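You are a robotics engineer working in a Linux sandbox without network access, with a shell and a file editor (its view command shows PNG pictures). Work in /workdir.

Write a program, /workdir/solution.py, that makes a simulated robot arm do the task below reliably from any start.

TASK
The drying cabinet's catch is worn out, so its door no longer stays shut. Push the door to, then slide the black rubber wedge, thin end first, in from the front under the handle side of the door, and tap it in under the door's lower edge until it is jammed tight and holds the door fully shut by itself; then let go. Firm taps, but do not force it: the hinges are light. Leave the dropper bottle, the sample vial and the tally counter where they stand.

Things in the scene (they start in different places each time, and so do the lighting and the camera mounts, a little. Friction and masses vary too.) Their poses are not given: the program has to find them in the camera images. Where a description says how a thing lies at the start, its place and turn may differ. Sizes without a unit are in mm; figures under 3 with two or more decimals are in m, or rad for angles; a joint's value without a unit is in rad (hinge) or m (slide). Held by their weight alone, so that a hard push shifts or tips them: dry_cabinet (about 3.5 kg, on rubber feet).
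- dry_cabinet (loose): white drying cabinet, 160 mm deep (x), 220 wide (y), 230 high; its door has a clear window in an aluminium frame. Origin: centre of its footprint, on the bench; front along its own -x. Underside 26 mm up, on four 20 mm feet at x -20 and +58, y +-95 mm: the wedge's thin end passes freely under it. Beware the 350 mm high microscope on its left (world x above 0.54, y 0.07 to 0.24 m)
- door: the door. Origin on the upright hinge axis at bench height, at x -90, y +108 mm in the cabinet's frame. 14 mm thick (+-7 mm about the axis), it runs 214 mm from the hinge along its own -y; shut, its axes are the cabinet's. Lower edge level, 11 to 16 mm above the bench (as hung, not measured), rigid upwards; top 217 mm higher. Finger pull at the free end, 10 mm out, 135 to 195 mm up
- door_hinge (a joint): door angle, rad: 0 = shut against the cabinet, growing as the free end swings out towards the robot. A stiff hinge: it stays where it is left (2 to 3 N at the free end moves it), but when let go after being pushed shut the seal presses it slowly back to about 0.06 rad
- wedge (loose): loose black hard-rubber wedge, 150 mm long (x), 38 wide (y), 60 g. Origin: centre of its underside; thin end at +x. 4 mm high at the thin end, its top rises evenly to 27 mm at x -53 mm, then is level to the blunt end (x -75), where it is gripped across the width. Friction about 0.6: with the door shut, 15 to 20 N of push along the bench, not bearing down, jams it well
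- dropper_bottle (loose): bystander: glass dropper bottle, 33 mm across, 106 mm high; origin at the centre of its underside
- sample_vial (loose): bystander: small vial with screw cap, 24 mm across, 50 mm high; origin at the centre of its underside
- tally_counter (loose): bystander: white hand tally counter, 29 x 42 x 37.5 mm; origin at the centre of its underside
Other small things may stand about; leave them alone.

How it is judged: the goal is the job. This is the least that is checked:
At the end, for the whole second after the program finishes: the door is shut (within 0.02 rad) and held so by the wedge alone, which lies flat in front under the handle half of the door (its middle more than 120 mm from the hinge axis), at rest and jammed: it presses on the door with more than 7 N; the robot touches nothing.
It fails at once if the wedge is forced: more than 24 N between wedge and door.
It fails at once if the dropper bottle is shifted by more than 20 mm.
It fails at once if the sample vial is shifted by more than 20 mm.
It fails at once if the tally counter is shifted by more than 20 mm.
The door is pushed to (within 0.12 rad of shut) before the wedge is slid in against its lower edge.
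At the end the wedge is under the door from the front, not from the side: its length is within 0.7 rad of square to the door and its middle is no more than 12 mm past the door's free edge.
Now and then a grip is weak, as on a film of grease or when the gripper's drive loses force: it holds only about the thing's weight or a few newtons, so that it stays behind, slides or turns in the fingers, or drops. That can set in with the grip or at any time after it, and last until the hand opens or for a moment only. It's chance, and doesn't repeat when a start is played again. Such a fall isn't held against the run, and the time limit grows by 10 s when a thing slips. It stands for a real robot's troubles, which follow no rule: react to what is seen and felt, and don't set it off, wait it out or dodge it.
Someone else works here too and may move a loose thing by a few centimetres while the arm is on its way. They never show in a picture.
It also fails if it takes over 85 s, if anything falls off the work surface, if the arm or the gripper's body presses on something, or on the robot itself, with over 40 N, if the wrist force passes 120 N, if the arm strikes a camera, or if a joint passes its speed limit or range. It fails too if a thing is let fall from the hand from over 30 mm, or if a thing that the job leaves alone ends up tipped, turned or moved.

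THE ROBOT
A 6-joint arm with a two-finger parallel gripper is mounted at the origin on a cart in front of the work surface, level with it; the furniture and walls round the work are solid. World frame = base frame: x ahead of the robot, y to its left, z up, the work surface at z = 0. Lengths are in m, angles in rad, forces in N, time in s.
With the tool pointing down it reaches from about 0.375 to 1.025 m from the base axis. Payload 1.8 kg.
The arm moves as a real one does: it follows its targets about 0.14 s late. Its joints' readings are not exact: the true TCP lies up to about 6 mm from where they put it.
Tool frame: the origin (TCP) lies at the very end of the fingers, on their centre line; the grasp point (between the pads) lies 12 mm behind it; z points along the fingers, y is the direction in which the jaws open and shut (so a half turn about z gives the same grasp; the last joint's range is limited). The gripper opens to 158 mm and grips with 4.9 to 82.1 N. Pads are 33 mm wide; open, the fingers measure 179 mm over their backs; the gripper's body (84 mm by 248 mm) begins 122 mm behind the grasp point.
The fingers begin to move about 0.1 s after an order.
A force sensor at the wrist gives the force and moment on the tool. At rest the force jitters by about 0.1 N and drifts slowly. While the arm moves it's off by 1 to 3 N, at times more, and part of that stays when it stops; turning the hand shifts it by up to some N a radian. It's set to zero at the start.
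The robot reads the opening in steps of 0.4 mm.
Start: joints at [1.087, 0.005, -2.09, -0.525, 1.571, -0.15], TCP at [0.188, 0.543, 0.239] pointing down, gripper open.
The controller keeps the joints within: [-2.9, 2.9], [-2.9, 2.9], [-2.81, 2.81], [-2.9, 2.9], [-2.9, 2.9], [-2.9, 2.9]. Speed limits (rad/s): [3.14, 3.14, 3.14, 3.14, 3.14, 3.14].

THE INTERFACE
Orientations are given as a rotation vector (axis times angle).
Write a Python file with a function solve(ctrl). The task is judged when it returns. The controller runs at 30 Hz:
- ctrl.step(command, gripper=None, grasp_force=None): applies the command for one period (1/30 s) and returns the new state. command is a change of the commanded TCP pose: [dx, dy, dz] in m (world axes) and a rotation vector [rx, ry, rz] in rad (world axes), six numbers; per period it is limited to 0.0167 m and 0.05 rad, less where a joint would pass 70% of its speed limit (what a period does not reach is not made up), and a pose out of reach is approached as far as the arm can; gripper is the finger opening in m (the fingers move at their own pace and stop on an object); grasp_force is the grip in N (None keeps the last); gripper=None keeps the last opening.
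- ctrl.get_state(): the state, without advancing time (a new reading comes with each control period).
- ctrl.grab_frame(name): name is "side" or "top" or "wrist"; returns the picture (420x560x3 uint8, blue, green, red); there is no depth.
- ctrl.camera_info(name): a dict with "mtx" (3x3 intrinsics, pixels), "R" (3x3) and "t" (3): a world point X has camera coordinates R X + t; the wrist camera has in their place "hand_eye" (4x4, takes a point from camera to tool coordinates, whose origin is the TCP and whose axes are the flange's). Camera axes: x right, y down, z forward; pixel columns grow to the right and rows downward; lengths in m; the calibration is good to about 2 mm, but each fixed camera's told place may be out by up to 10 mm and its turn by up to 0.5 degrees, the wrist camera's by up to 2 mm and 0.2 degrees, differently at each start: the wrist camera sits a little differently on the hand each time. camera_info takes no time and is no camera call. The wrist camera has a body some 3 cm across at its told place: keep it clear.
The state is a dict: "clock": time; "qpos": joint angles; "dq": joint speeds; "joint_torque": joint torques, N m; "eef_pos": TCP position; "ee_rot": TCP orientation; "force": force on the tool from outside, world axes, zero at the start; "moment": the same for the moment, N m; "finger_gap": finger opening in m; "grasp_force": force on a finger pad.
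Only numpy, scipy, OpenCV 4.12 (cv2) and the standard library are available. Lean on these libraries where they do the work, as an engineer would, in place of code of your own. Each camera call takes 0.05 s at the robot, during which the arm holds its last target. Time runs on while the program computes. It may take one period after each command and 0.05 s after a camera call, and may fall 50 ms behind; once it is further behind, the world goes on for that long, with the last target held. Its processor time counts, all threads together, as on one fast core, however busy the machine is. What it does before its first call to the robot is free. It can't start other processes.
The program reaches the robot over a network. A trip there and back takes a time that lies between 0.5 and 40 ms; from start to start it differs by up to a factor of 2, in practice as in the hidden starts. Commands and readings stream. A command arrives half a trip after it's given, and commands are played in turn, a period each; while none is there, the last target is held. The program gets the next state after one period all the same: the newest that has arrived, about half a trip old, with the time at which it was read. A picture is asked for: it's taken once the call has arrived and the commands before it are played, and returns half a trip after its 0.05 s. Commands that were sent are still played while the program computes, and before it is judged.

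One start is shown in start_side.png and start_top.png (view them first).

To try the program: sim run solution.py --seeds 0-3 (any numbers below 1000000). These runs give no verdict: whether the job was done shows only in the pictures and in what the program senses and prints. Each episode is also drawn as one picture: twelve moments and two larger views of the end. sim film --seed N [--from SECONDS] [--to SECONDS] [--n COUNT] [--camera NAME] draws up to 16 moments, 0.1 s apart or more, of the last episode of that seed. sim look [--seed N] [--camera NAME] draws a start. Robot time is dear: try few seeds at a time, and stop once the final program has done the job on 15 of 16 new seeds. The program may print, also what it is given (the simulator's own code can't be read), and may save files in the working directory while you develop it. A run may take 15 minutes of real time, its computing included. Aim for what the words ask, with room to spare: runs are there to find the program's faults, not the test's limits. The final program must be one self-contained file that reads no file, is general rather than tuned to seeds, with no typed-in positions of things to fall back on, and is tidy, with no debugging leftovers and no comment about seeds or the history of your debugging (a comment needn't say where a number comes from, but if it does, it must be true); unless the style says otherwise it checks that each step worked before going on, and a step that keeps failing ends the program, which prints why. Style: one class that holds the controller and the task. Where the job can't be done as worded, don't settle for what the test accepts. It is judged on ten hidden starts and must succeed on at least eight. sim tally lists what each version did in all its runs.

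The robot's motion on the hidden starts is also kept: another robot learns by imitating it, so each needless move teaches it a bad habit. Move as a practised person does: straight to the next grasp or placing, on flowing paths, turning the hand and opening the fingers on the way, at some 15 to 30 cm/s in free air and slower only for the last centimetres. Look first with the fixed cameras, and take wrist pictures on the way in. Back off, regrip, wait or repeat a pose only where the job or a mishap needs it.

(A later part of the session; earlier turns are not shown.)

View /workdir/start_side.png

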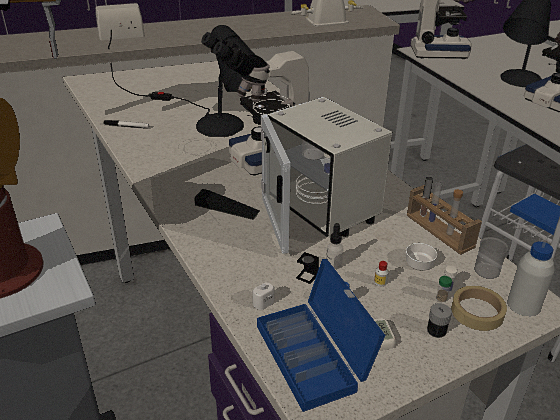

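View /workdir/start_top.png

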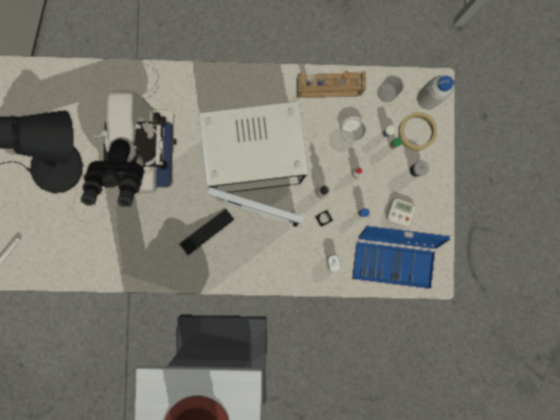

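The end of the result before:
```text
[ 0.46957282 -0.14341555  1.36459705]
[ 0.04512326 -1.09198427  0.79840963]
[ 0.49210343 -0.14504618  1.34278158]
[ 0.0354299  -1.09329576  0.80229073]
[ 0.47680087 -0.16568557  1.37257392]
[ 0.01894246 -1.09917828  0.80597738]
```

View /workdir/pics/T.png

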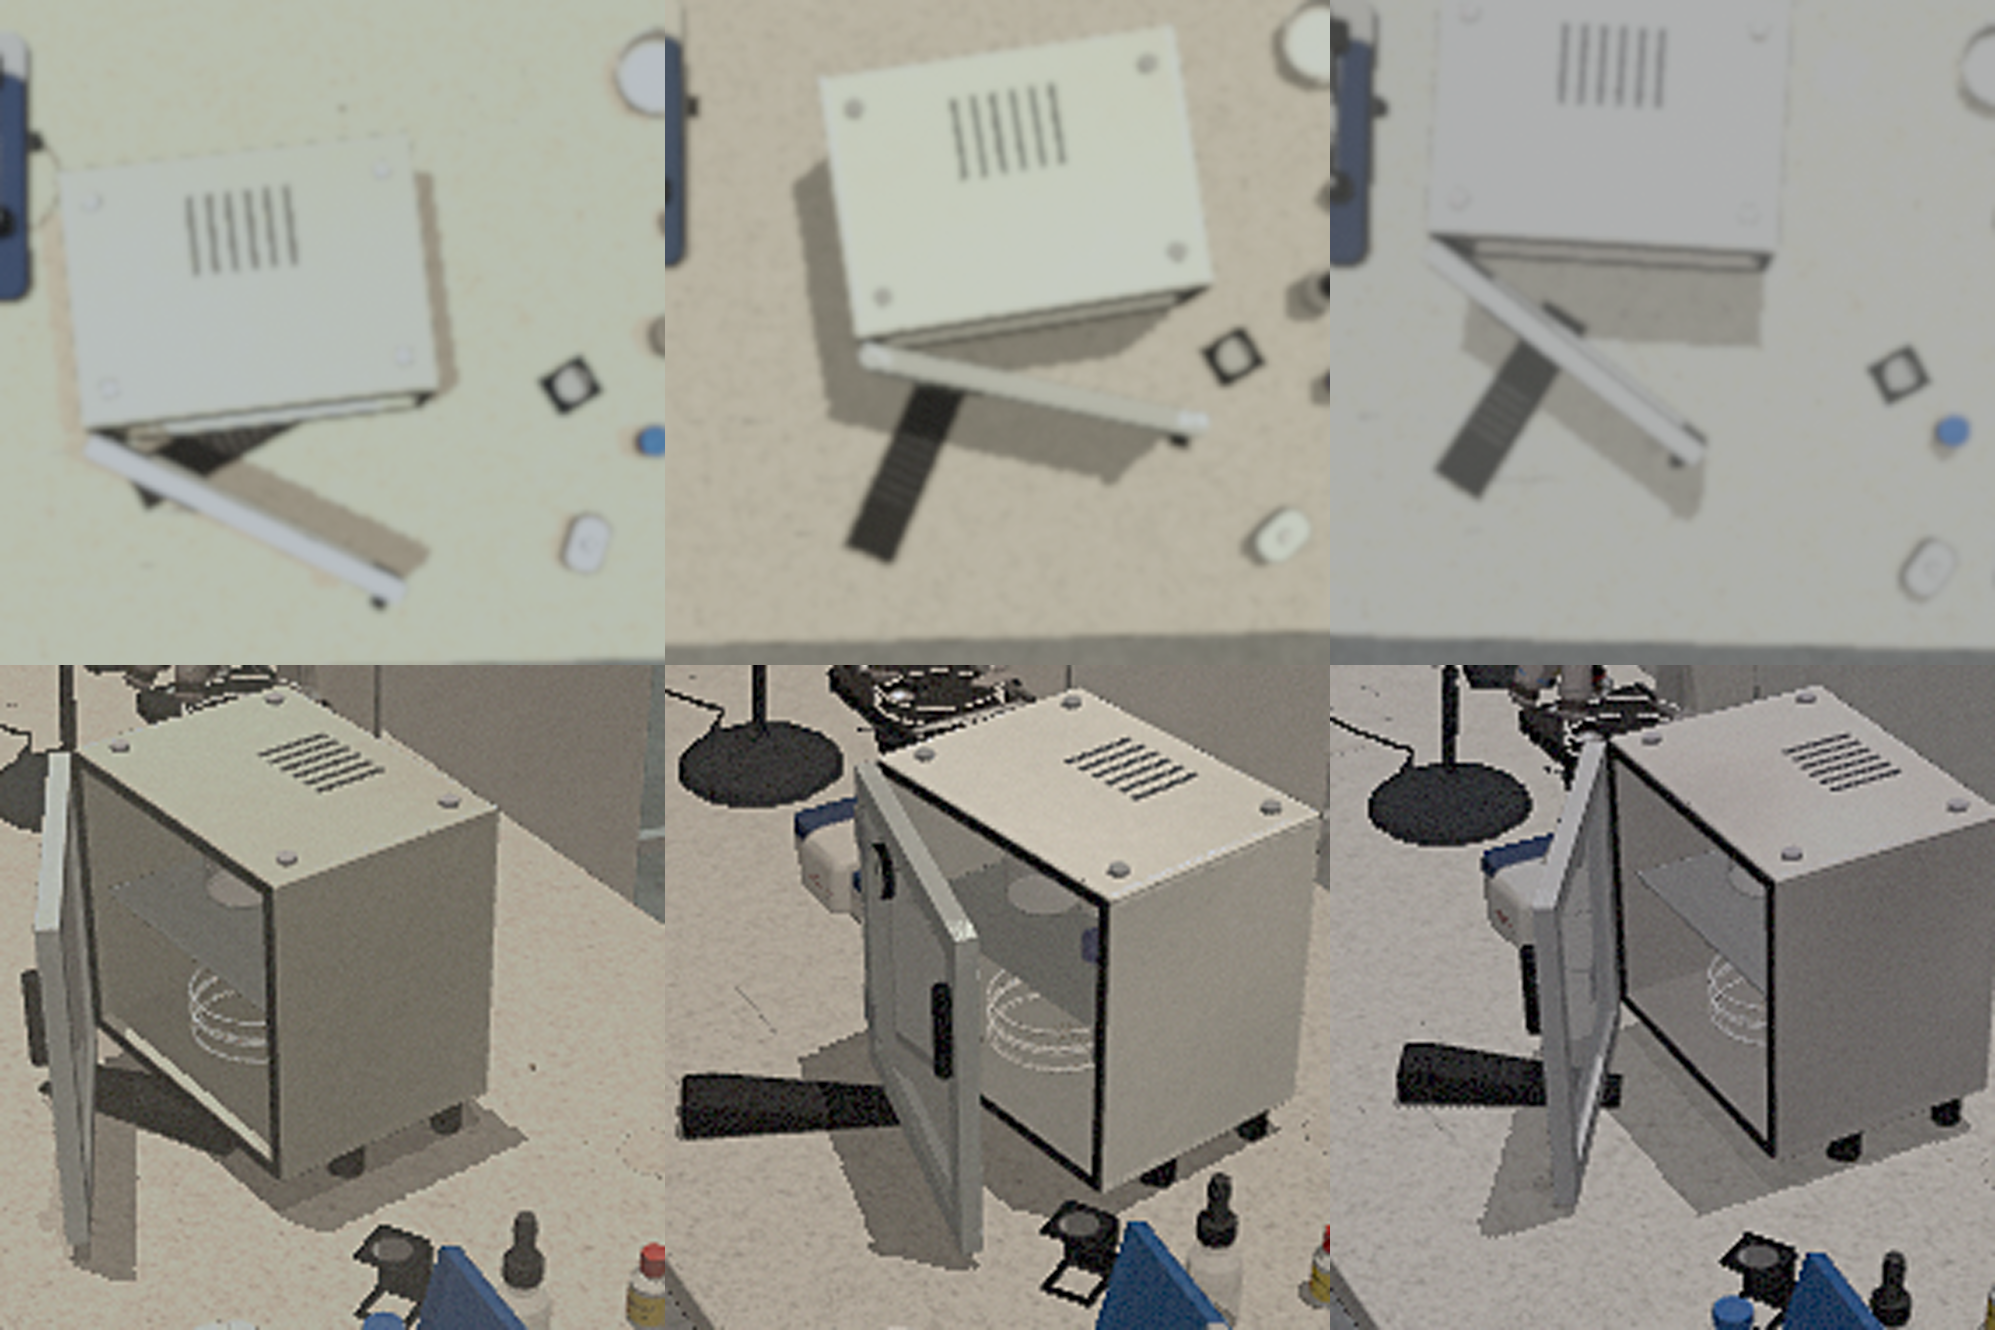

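```bash
cd /workdir; mkdir -p L; time for s in $(seq 10 57); do p=$(sim look --seed $s --camera top | awk '{print $2}'); mv $p L/t$s.png; done; python3 - <<'E'
import cv2,numpy as np
for k in range(2):
    T=[]
    for s in range(10+24*k,34+24*k):
        a=cv2.resize(cv2.imread(f'L/t{s}.png')[70:320,110:360],None,fx=1.3,fy=1.3,interpolation=cv2.INTER_CUBIC)
        cv2.putText(a,str(s),(5,20),0,.7,(0,0,255),2);T.append(a)
    cv2.imwrite(f'pics/T{k}.png',np.vstack([np.hstack(T[i:i+6]) for i in range(0,24,6)]))
E
sim tally
```

View /workdir/pics/T0.png

View /workdir/pics/T1.png

```text
version 1, grab.py: 2 runs, on seeds 0-1; peak wrist force 1 N, highest fall 20 mm, largest shift of a thing to be left alone 0 mm
version 2, grab.py: 10 runs, on seeds 0-9; peak wrist force 1 N, highest fall 20 mm, largest shift of a thing to be left alone 0 mm
The program as it stands hasn't run.

real	2m24.964s
user	0m1.849s
sys	0m0.460s
```

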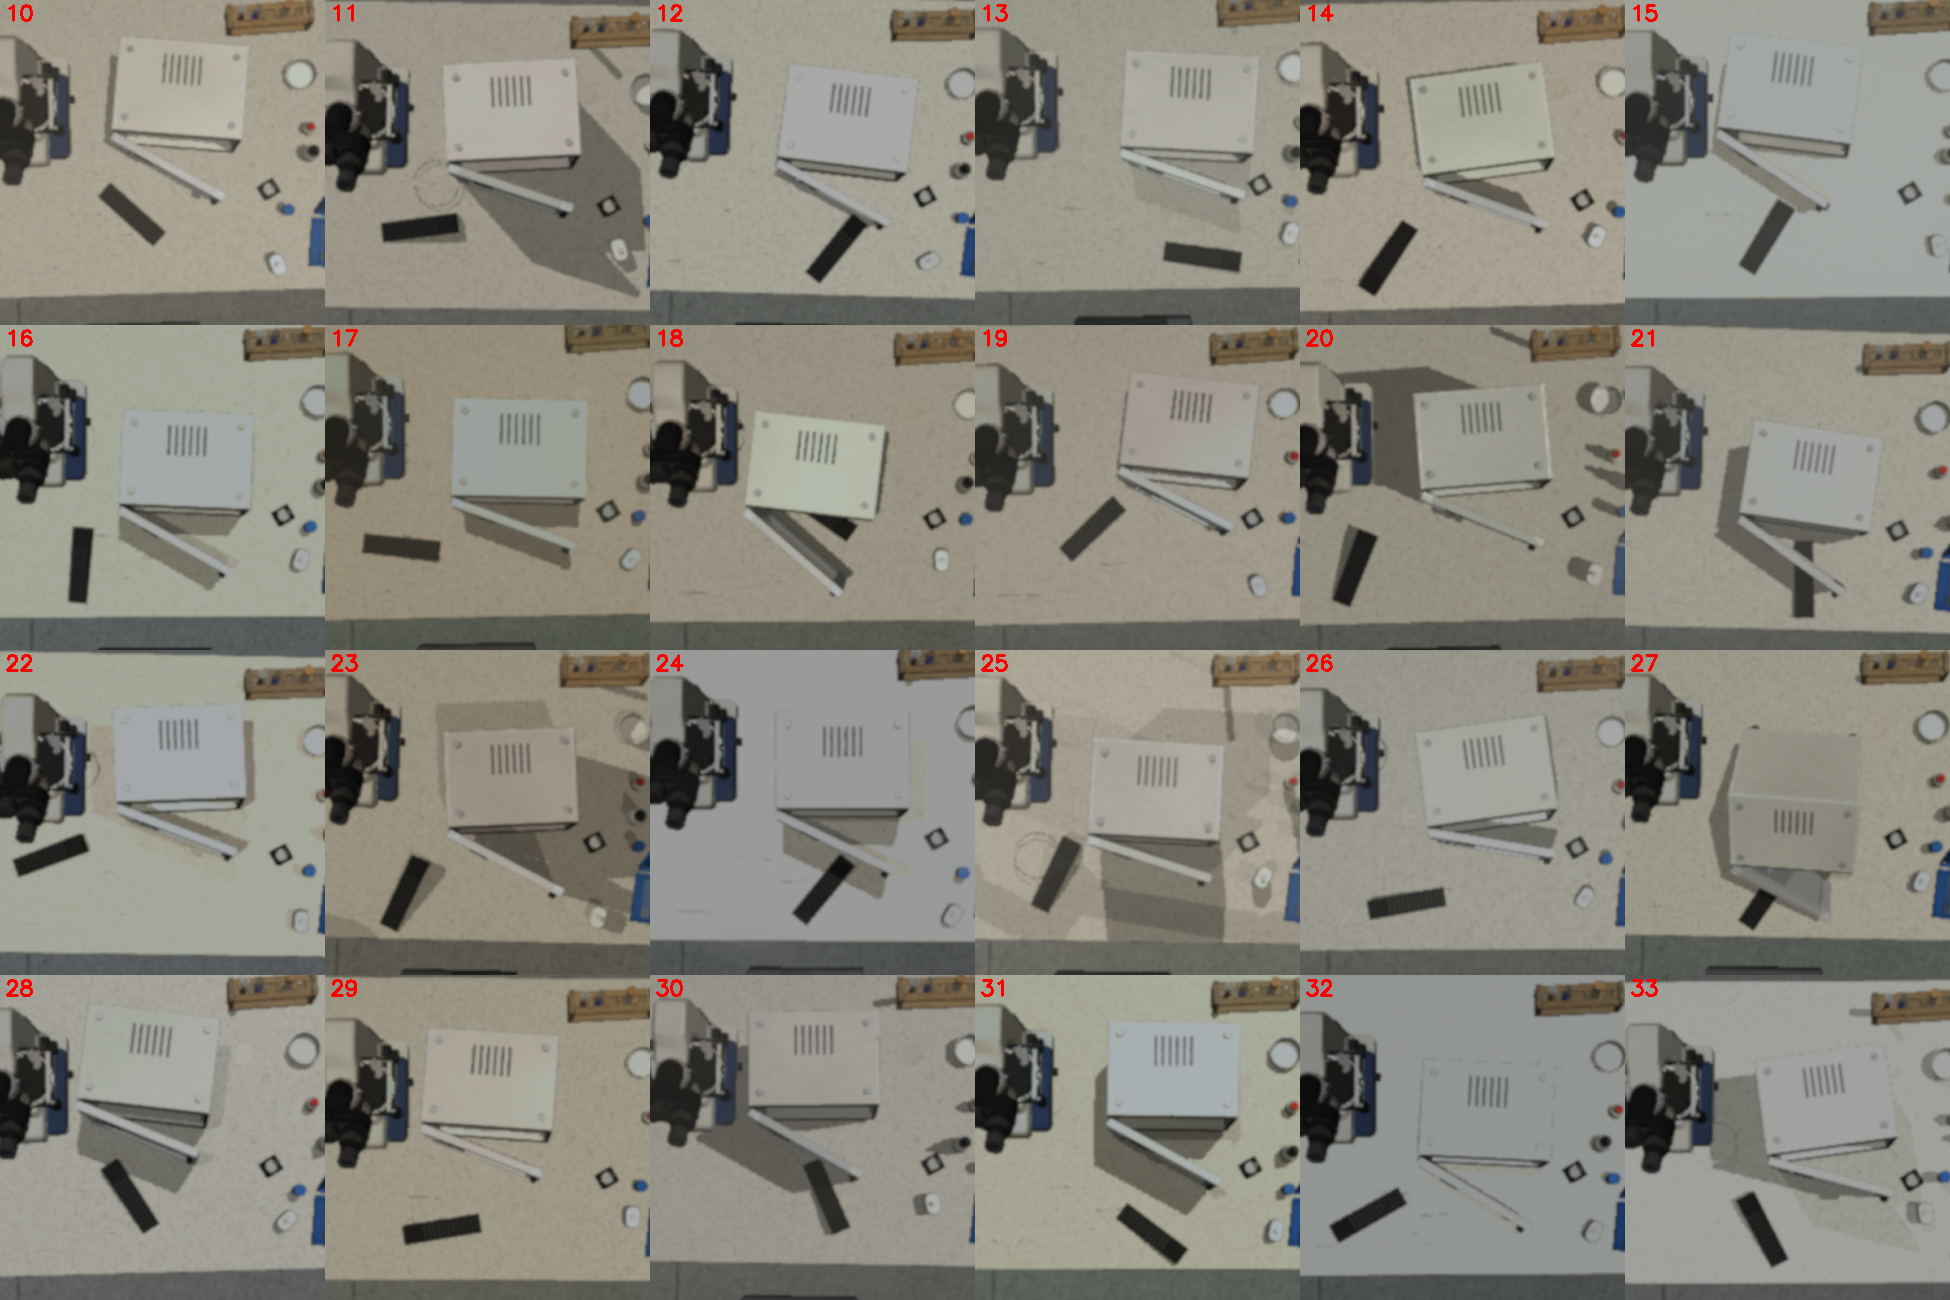

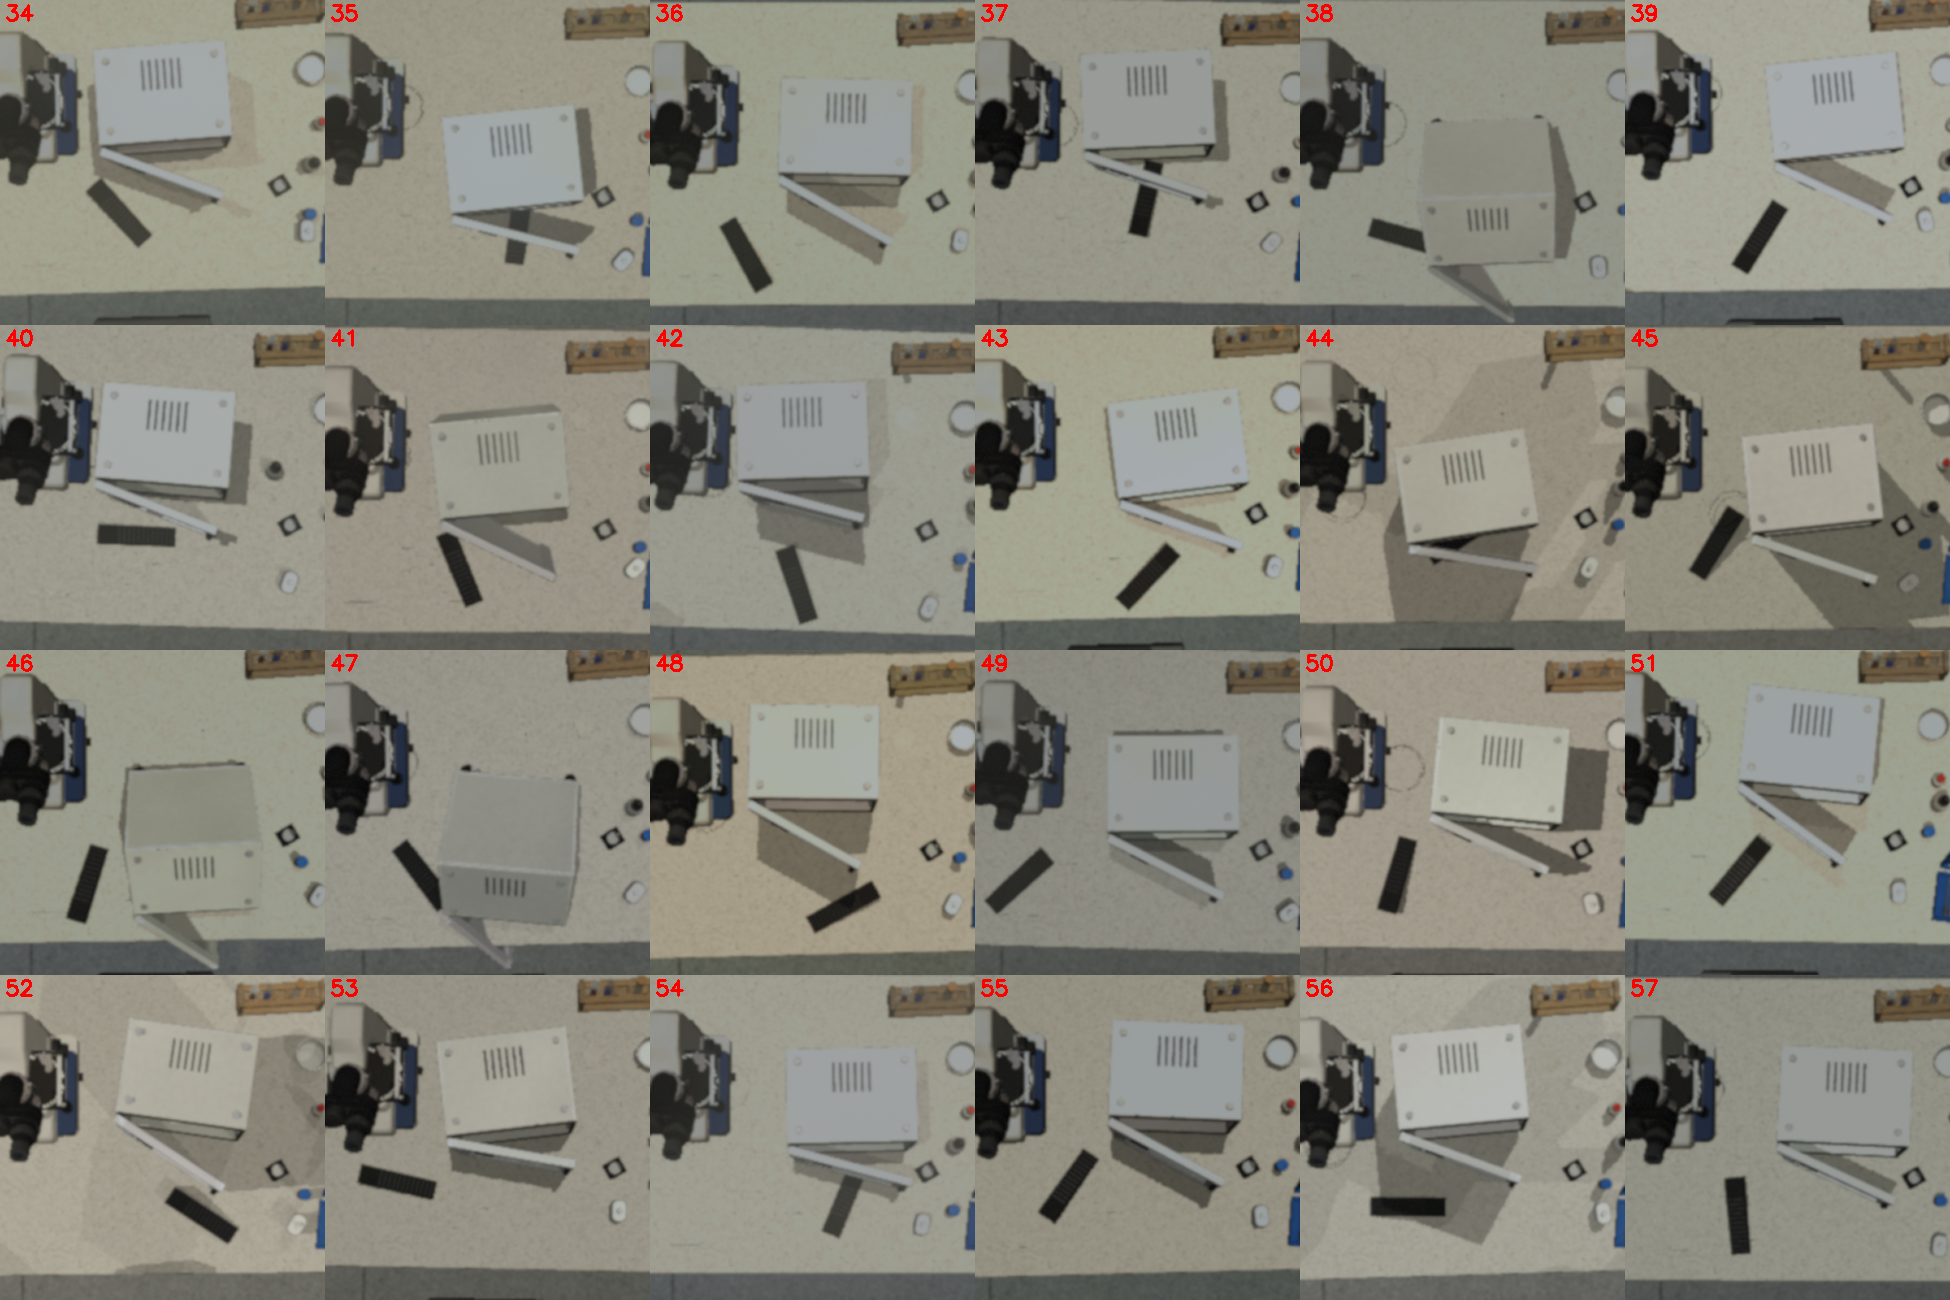

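```bash
cd /workdir; for s in 27 38 46 47 41 18 21 35 44 49 14 37; do p=$(sim look --seed $s --camera side | awk '{print $2}'); mv $p L/s$s.png; done; python3 - <<'E'
import cv2,numpy as np
T=[]
for s in (27,38,46,47,41,18,21,35,44,49,14,37):
    a=cv2.resize(cv2.imread(f'L/s{s}.png')[70:320,160:410],None,fx=2,fy=2,interpolation=cv2.INTER_CUBIC)
    a=(255*(a/255.)**0.7).astype(np.uint8)
    cv2.putText(a,str(s),(5,20),0,.7,(0,0,255),2);T.append(a)
cv2.imwrite(f'pics/T0.png',np.vstack([np.hstack(T[i:i+4]) for i in range(0,12,4)]))
E
```

View /workdir/pics/T0.png

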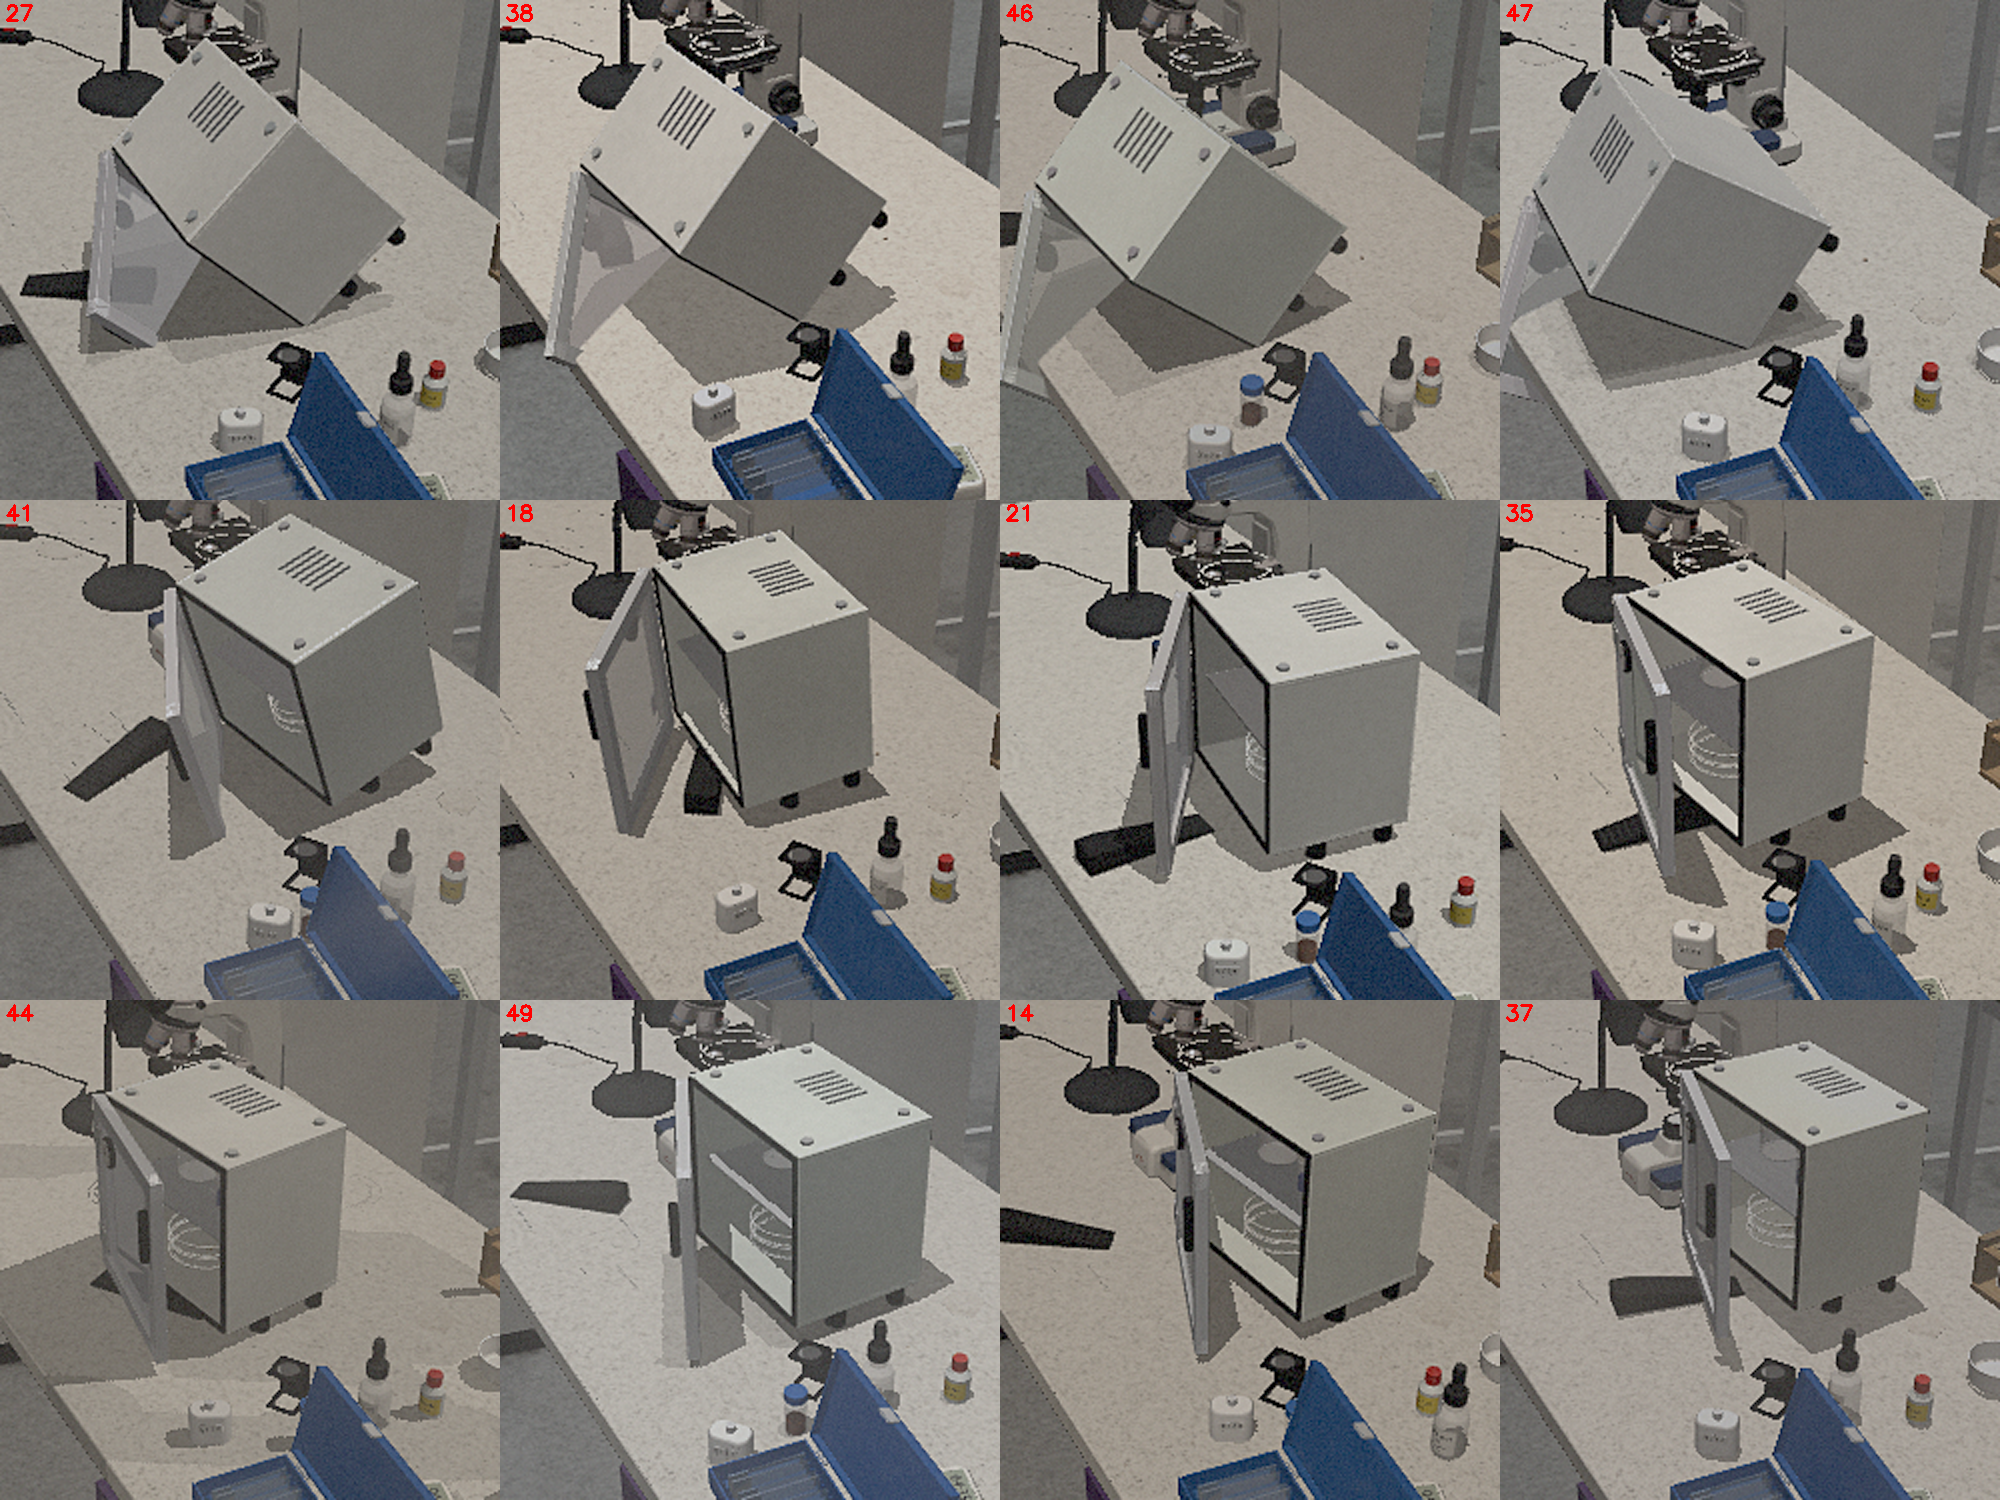

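```bash
cd /workdir; cat > exp1.py <<'E'
import numpy as np, cv2, pickle
from scipy.spatial.transform import Rotation as Ro
def solve(ctrl):
    out={'fr':[],'log':[]}
    def snap(cs):
        for c in cs: out['fr'].append((c,ctrl.grab_frame(c),ctrl.camera_info(c),ctrl.get_state()))
    snap(('side','top'))
    s=ctrl.get_state(); P=[s['eef_pos'].copy(),Ro.from_rotvec(s['ee_rot'])]
    def go(p,yaw,tilt,T,g=None):
        R=Ro.from_euler('z',yaw)*Ro.from_euler('y',-tilt)*Ro.from_euler('x',np.pi)
        p0,R0=P; d=(R*R0.inv()).as_rotvec(); n=int(T*30)
        for k in range(1,n+1):
            u=k/n;u=u*u*(3-2*u)
            pn=p0+(np.array(p)-p0)*u;Rn=Ro.from_rotvec(d*u)*R0
            s=ctrl.step(np.r_[pn-P[0],(Rn*P[1].inv()).as_rotvec()],g);P[:]=pn,Rn
            out['log'].append((pn,Rn.as_rotvec(),s))
    def hold(n,g=None):
        for k in range(n): out['log'].append((P[0],P[1].as_rotvec(),ctrl.step(np.zeros(6),g)))
    go([.38,.27,.3],.5,0,1.6,0.07)
    go([.42,0.02,.3],0,0,1.3);hold(10);snap(('side','top','wrist'))
    go([.42,0.02,.3],-.8,.3,1.3,0);hold(10);snap(('side','wrist'))
    go([.40,0.1,.1],0,.25,1.5,0.04);hold(15);snap(('side','wrist','top'))
    go([.32,0.1,.1],0,.25,1.);hold(10);snap(('side',))
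    n='%06d'%(abs(out['fr'][1][2]['t'][0])*1e8%1e6)
    print(n)
    pickle.dump(out,open('d/e%s.pkl'%n,'wb'))
E
sim run exp1.py --seeds 49; sim run exp1.py --seeds 41;  sim run exp1.py --seeds 3; ls pics
python3 - <<'E'
import pickle,numpy as np
def bp(I,uv,z):
    C=-I['R'].T@I['t'];d=I['R'].T@np.linalg.solve(I['mtx'],[*uv,1]);return (C+d*(z-C[2])/d[2]).round(3)
d=pickle.load(open('/workdir/d/s0.pkl','rb'));I=d['top_i']
for uv,z in (((250,303),0),((160,252),.027),((202,207),.23),((304,222),.23),((277,272),.23),((177,170),0),((337,258),.03),((332,223),.02)):print(uv,bp(I,uv,z))
E
```

```text
seed 49: ran (10.07 s)
  peaks (forces smoothed over 0.04 s; joint_speed as a share of its limit): {'wrist_N': 1.93, 'joint_speed': 0.34}; upsets: ['wedge was moved 26 mm at 6.2 s']
  printed:
    292287
seed 49 drawn, picture: /workdir/pics/film_13_49.png
1 run
seed 41: ran (10.07 s)
  peaks (forces smoothed over 0.04 s; joint_speed as a share of its limit): {'wrist_N': 1.93, 'joint_speed': 0.34}; upsets: ['wedge was moved 15 mm at 5.6 s']
  printed:
    285459
seed 41 drawn, picture: /workdir/pics/film_14_41.png
1 run
seed 3: ran (10.07 s)
  peaks (forces smoothed over 0.04 s; joint_speed as a share of its limit): {'wrist_N': 1.93, 'joint_speed': 0.34}; upsets: ['wedge was moved 25 mm at 5.6 s']
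  printed:
    732304
seed 3 drawn, picture: /workdir/pics/film_15_3.png
1 run
S.png
T.png
T0.png
T1.png
film_13_49.png
film_14_41.png
film_15_3.png
look_1.png
look_2.png
(250, 303) [ 0.343 -0.105  0.   ]
(160, 252) [0.472 0.118 0.027]
(202, 207) [ 0.571 -0.009  0.23 ]
(304, 222) [ 0.54  -0.225  0.23 ]
(277, 272) [ 0.434 -0.167  0.23 ]
(177, 170) [0.682 0.083 0.   ]
(337, 258) [ 0.457 -0.322  0.03 ]
(332, 223) [ 0.545 -0.312  0.02 ]
```

View /workdir/pics/film_14_41.png

```bash
cd /workdir; python3 - <<'E'
import pickle,numpy as np,cv2
rows=[]
for n in ('292287','285459','732304'):
    d=pickle.load(open(f'd/e{n}.pkl','rb'))
    f=[x[1] for x in d['fr']]
    rows.append(np.hstack([f[0],f[4],f[6],f[8]]))
cv2.imwrite('pics/T.png',np.vstack(rows))
np.set_printoptions(precision=4,suppress=True,linewidth=200)
for p,r,s in d['log'][::8]: print(round(s['clock'],2),p,s['eef_pos'],s['qpos'],s['force'].round(1),s['finger_gap'])
E
```

View /workdir/pics/T.png

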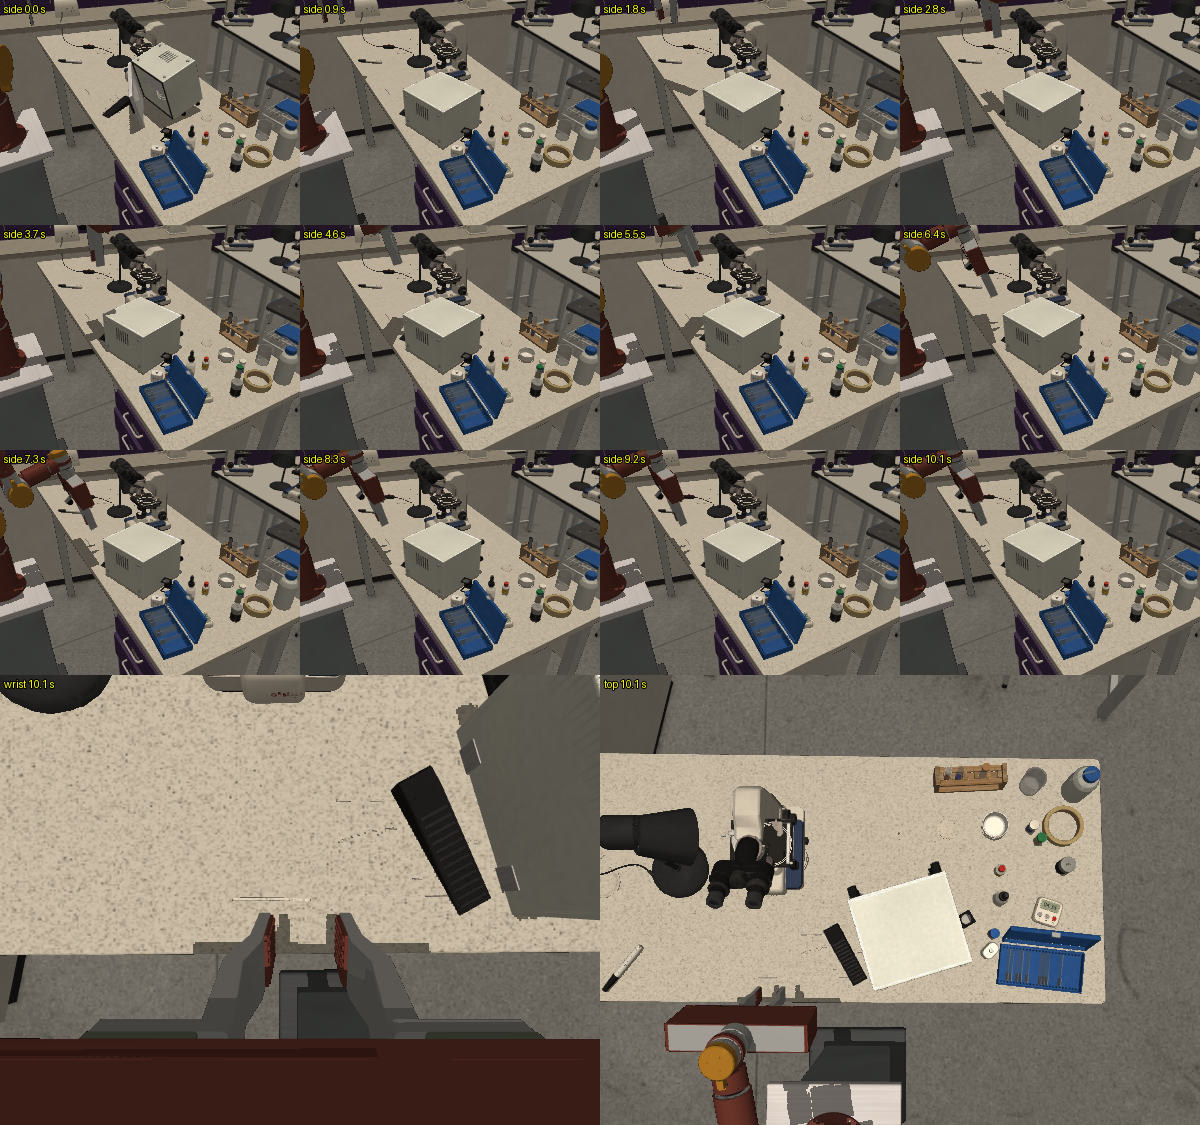

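```text
0.13 [0.1847 0.5369 0.2317] [0.1845 0.5374 0.2319] [ 1.0876  0.0056 -2.0998 -0.5187  1.571  -0.1505] [-0.3  0.  -0. ] 0.157746
0.4 [0.2025 0.5125 0.2379] [0.1929 0.5337 0.2402] [ 1.0712 -0.0132 -2.1038 -0.5189  1.5712 -0.1433] [-0.5  1.2 -0.1] 0.110898
0.67 [0.2407 0.4604 0.2513] [0.2237 0.4937 0.2517] [ 0.9853 -0.0886 -2.1463 -0.4912  1.5712 -0.1157] [-0.1  1.1 -0.2] 0.070272
0.93 [0.2883 0.3953 0.2679] [0.2683 0.4335 0.2677] [ 0.8472 -0.1885 -2.1902 -0.4404  1.5698 -0.0873] [-0.5 -0.6 -0.1] 0.069906
1.2 [0.3346 0.332  0.2841] [0.3164 0.368  0.2849] [ 0.683  -0.2725 -2.2107 -0.3823  1.5691 -0.0704] [ 0.3 -0.9 -1. ] 0.069906
1.47 [0.3687 0.2854 0.2961] [0.3556 0.3106 0.2964] [ 0.5356 -0.3175 -2.2116 -0.3375  1.5688 -0.0626] [ 1.6 -1.6 -0.5] 0.069906
1.73 [0.3801 0.2695 0.3   ] [0.3786 0.2787 0.3039] [ 0.4516 -0.3295 -2.201  -0.3152  1.5685 -0.0587] [ 2.1 -2.3  0.5] 0.069906
2.0 [0.3854 0.2362 0.3   ] [0.3869 0.2639 0.3095] [ 0.414  -0.3431 -2.199  -0.3062  1.5699 -0.0584] [0.1 1.1 1.3] 0.069906
2.27 [0.3962 0.1689 0.3   ] [0.3958 0.21   0.31  ] [ 0.2951 -0.3988 -2.2316 -0.2839  1.5695 -0.0688] [ 2.1  0.3 -0.5] 0.069906
2.53 [0.4082 0.0935 0.3   ] [0.4079 0.1356 0.3103] [ 0.1202 -0.4508 -2.2596 -0.261   1.5692 -0.0957] [-0.2 -1.8  0.9] 0.069906
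2.8 [0.4175 0.0359 0.3   ] [0.4187 0.0664 0.3104] [-0.0462 -0.4677 -2.2683 -0.2529  1.5688 -0.124 ] [ 0.7 -2.3 -1. ] 0.069906
3.07 [0.42 0.02 0.3 ] [0.423  0.0287 0.3103] [-0.1355 -0.4676 -2.2683 -0.2529  1.5685 -0.1391] [-0.4 -3.   0.1] 0.069906
3.33 [0.42 0.02 0.3 ] [0.4232 0.0264 0.3084] [-0.1419 -0.4628 -2.2683 -0.253   1.57   -0.1418] [ 0.4 -1.5 -0.3] 0.069906
3.76 [0.42 0.02 0.3 ] [0.4229 0.0262 0.3043] [-0.1421 -0.4625 -2.2791 -0.2664  1.5696 -0.1093] [ 0.8 -1.  -0.5] 0.032574
4.03 [0.42 0.02 0.3 ] [0.423  0.0238 0.304 ] [-0.1283 -0.4955 -2.3251 -0.334   1.5429  0.0646] [ 0.8 -2.1 -0.3] 0.000366
4.29 [0.42 0.02 0.3 ] [0.4229 0.0238 0.3039] [-0.0855 -0.5313 -2.3838 -0.4267  1.4842  0.333 ] [ 1.  -1.6  0.3] 0.000366
4.56 [0.42 0.02 0.3 ] [0.4227 0.0242 0.3037] [-0.0286 -0.5466 -2.4267 -0.5013  1.4065  0.6052] [-0.5 -1.2 -0.3] 0.000366
4.83 [0.42 0.02 0.3 ] [0.4227 0.0247 0.3041] [ 0.0111 -0.5473 -2.4446 -0.5353  1.352   0.7735] [-0.4 -1.  -0.5] 0.000366
5.09 [0.42 0.02 0.3 ] [0.4232 0.0252 0.3055] [ 0.0205 -0.5478 -2.4461 -0.5409  1.3406  0.7982] [-0.4 -2.  -0.4] 0.000366
5.46 [0.4187 0.0252 0.287 ] [0.4235 0.027  0.3045] [ 0.0254 -0.5497 -2.4552 -0.5568  1.3393  0.7863] [-0.2 -1.8  0.6] 0.028182
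5.72 [0.4148 0.0407 0.2481] [0.4207 0.0385 0.278 ] [ 0.0339 -0.5347 -2.5247 -0.6601  1.3664  0.6836] [-1.4 -1.1  2.3] 0.039894
5.99 [0.4097 0.0613 0.1967] [0.4165 0.0571 0.2314] [ 0.0448 -0.4662 -2.63   -0.8537  1.4135  0.5121] [-1.1 -1.1  0.2] 0.039894
6.26 [0.4046 0.0816 0.146 ] [0.4121 0.0779 0.1793] [ 0.0541 -0.3161 -2.729  -1.1152  1.4701  0.3195] [-0.9  1.2  0.1] 0.039894
6.53 [0.401  0.0961 0.1097] [0.4084 0.0954 0.1345] [ 0.0604 -0.1093 -2.791  -1.3846  1.5196  0.1561] [-1.5 -1.4 -1.4] 0.039894
6.79 [0.4 0.1 0.1] [0.4078 0.105  0.1113] [ 0.0651  0.0258 -2.8072 -1.5302  1.5447  0.0731] [ 0.8 -1.1 -1.3] 0.039894
7.06 [0.4 0.1 0.1] [0.4065 0.1067 0.109 ] [ 0.066   0.0371 -2.8108 -1.5443  1.5493  0.0641] [ 0.2 -1.3 -0.1] 0.039894
7.48 [0.3978 0.1    0.1   ] [0.4054 0.1069 0.1078] [ 0.066   0.039  -2.8121 -1.5446  1.5502  0.0636] [ 0.1 -1.4 -0.3] 0.039894
7.75 [0.3756 0.1    0.1   ] [0.4005 0.1101 0.1094] [ 0.0759  0.0087 -2.8124 -1.5055  1.5483  0.0723] [-0.1 -1.4 -0.7] 0.039894
8.02 [0.3444 0.1    0.1   ] [0.3887 0.1163 0.1176] [ 0.1014 -0.083  -2.8131 -1.399   1.5385  0.0971] [-0.3 -1.6  0.3] 0.039894
8.28 [0.3222 0.1    0.1   ] [0.3748 0.1223 0.1261] [ 0.1274 -0.1823 -2.8139 -1.2847  1.5296  0.1226] [-0.3 -0.9  0.4] 0.039894
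8.55 [0.32 0.1  0.1 ] [0.3684 0.1238 0.1288] [ 0.1374 -0.2222 -2.8142 -1.2366  1.5247  0.1337] [ 0.3 -1.4 -0.4] 0.039894
```

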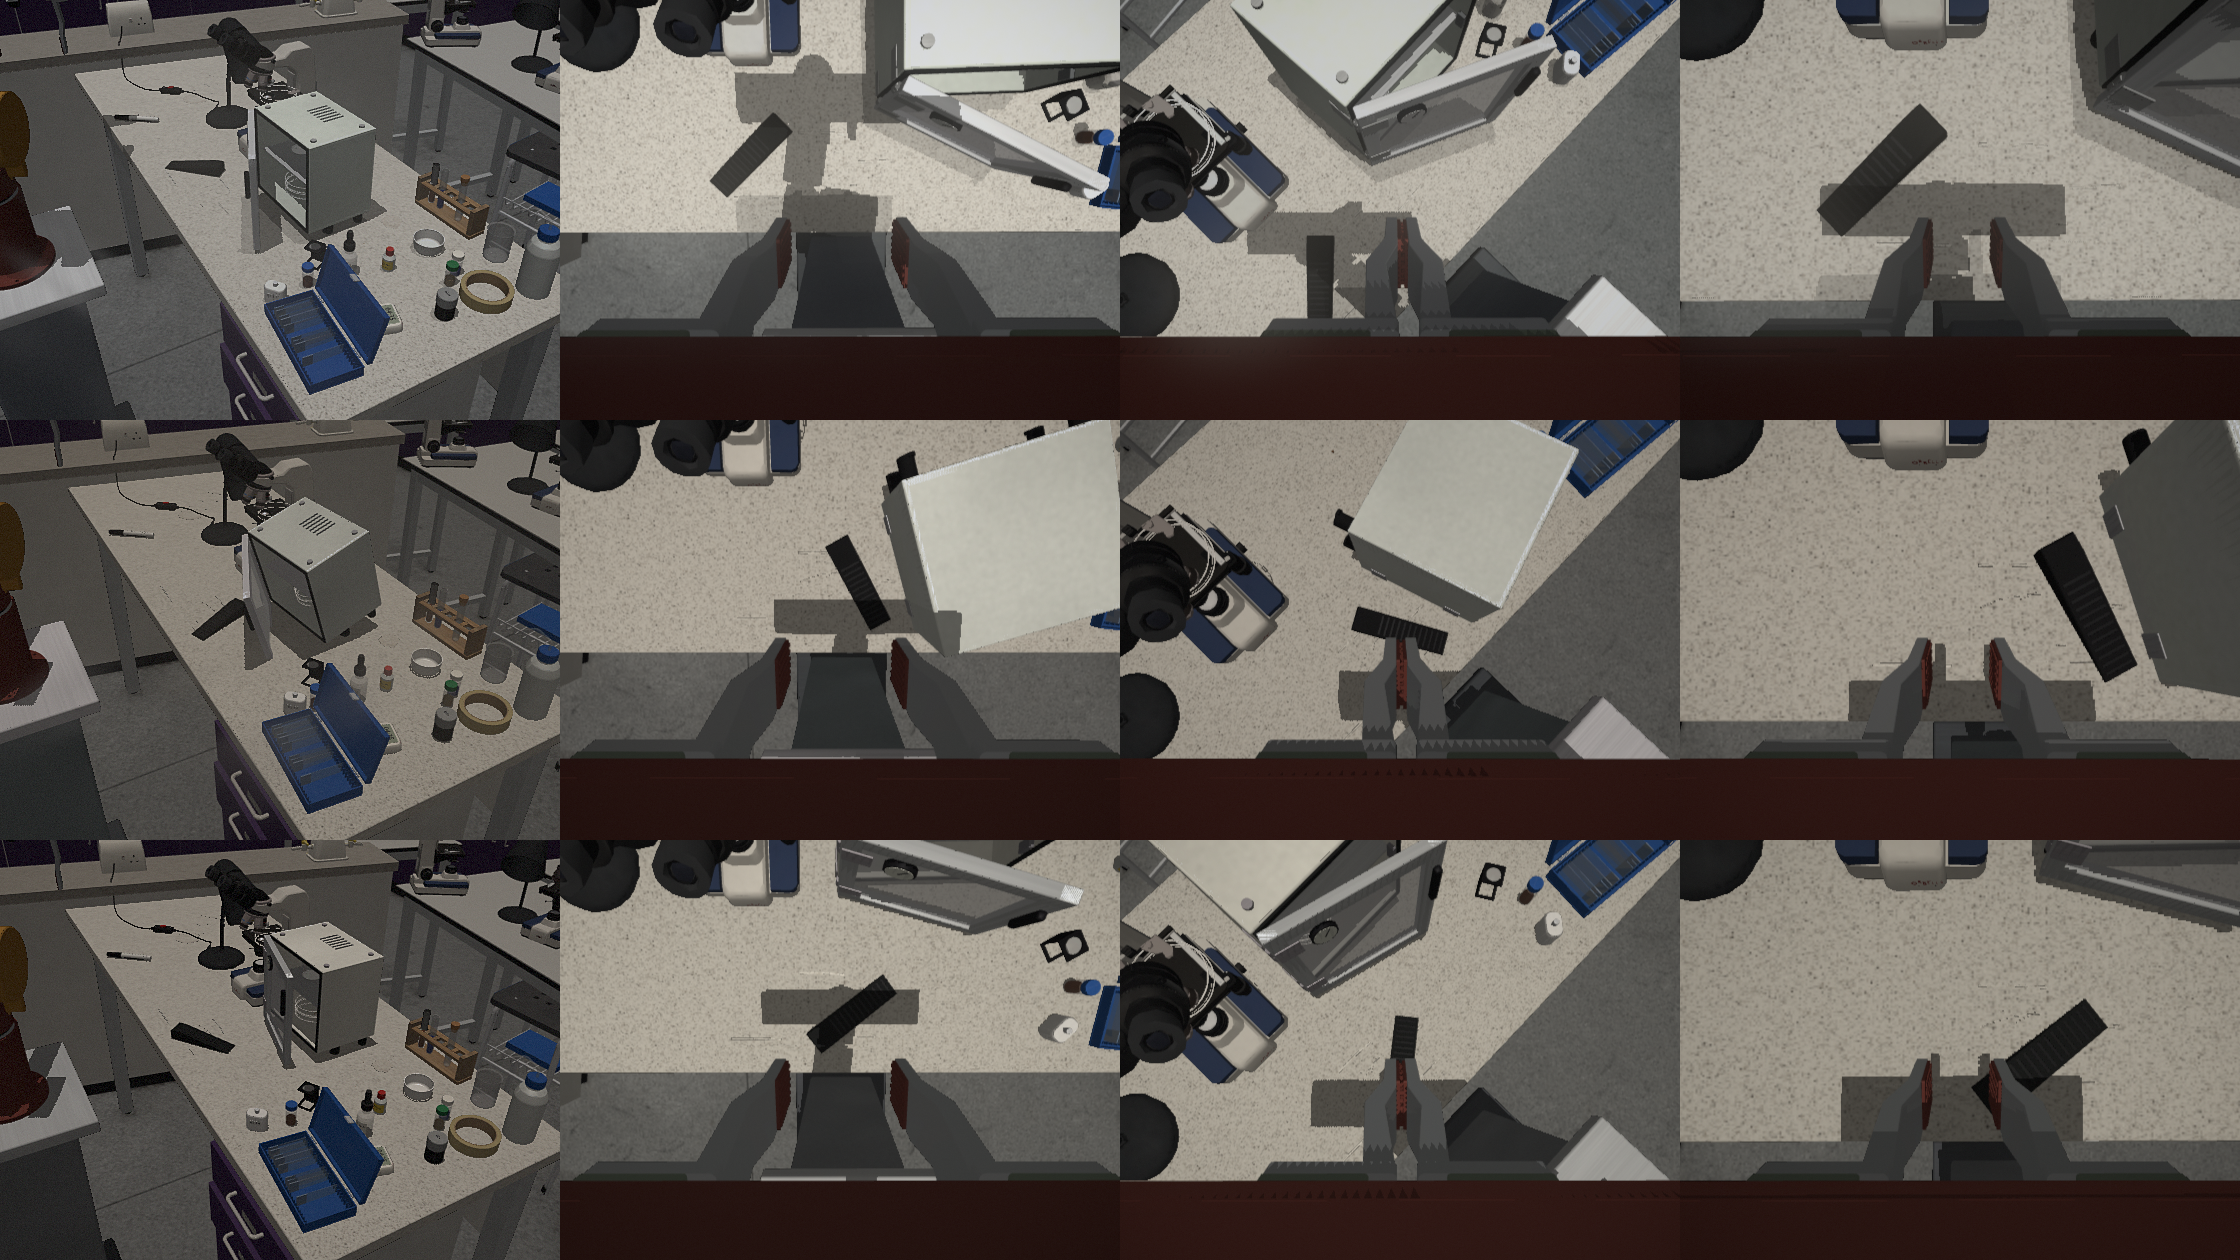

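```bash
cd /workdir; cat > kin.py <<'E'
import pickle,numpy as np
from scipy.spatial.transform import Rotation as Ro
from scipy.optimize import least_squares
np.set_printoptions(precision=4,suppress=True,linewidth=200)
for n in ('292287','732304'):
    L=pickle.load(open(f'd/e{n}.pkl','rb'))['log']
    Q=np.array([s['qpos'] for _,_,s in L]);P=np.array([s['eef_pos'] for _,_,s in L]);R=Ro.from_rotvec([s['ee_rot'] for _,_,s in L])
    r=lambda a,v:Ro.from_euler(a,v)
    best=[]
    for s5 in(1,-1):
      for s6 in (1,-1):
        ph=Q[:,1]-Q[:,2]+Q[:,3]-np.pi/2
        Rm=r('z',Q[:,0])*r('y',ph)*r('x',s5*(Q[:,4]-np.pi/2))*r('z',s6*Q[:,5])*r('x',np.pi)
        print(s5,s6,(Rm.inv()*R).magnitude().max())
    R1=r('z',Q[:,0]);ph=Q[:,1]-Q[:,2]+Q[:,3]
    u=lambda a:R1.apply(np.c_[np.sin(a),0*a,np.cos(a)])
    A=np.stack([np.tile([0,0,1.],(len(Q),1)),u(Q[:,1]),u(Q[:,1]-Q[:,2]),R1.apply([0,1,0]),u(ph),R.apply([0,0,1]),R1.apply([1,0,0]),u(ph+np.pi/2)],-1).reshape(-1,8)
    x=np.linalg.lstsq(A,P.ravel(),rcond=None)[0];print(x,abs(A@x-P.ravel()).max())
E
python3 kin.py
```

```text
1 1 1.598018917716469
1 -1 1.075630675107337e-15
-1 1 1.649309480112015
-1 -1 0.46309050705381954
[0.3041 0.4517 0.423  0.0862 0.1999 0.3053 0.     0.    ] 7.771561172376096e-16
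1 1 1.5980164475327148
1 -1 1.1449459555417667e-15
-1 1 1.6493074061788782
-1 -1 0.4630972563169716
[ 0.3041  0.4517  0.423   0.0862  0.2     0.3053  0.     -0.    ] 1.1102230246251565e-15
```

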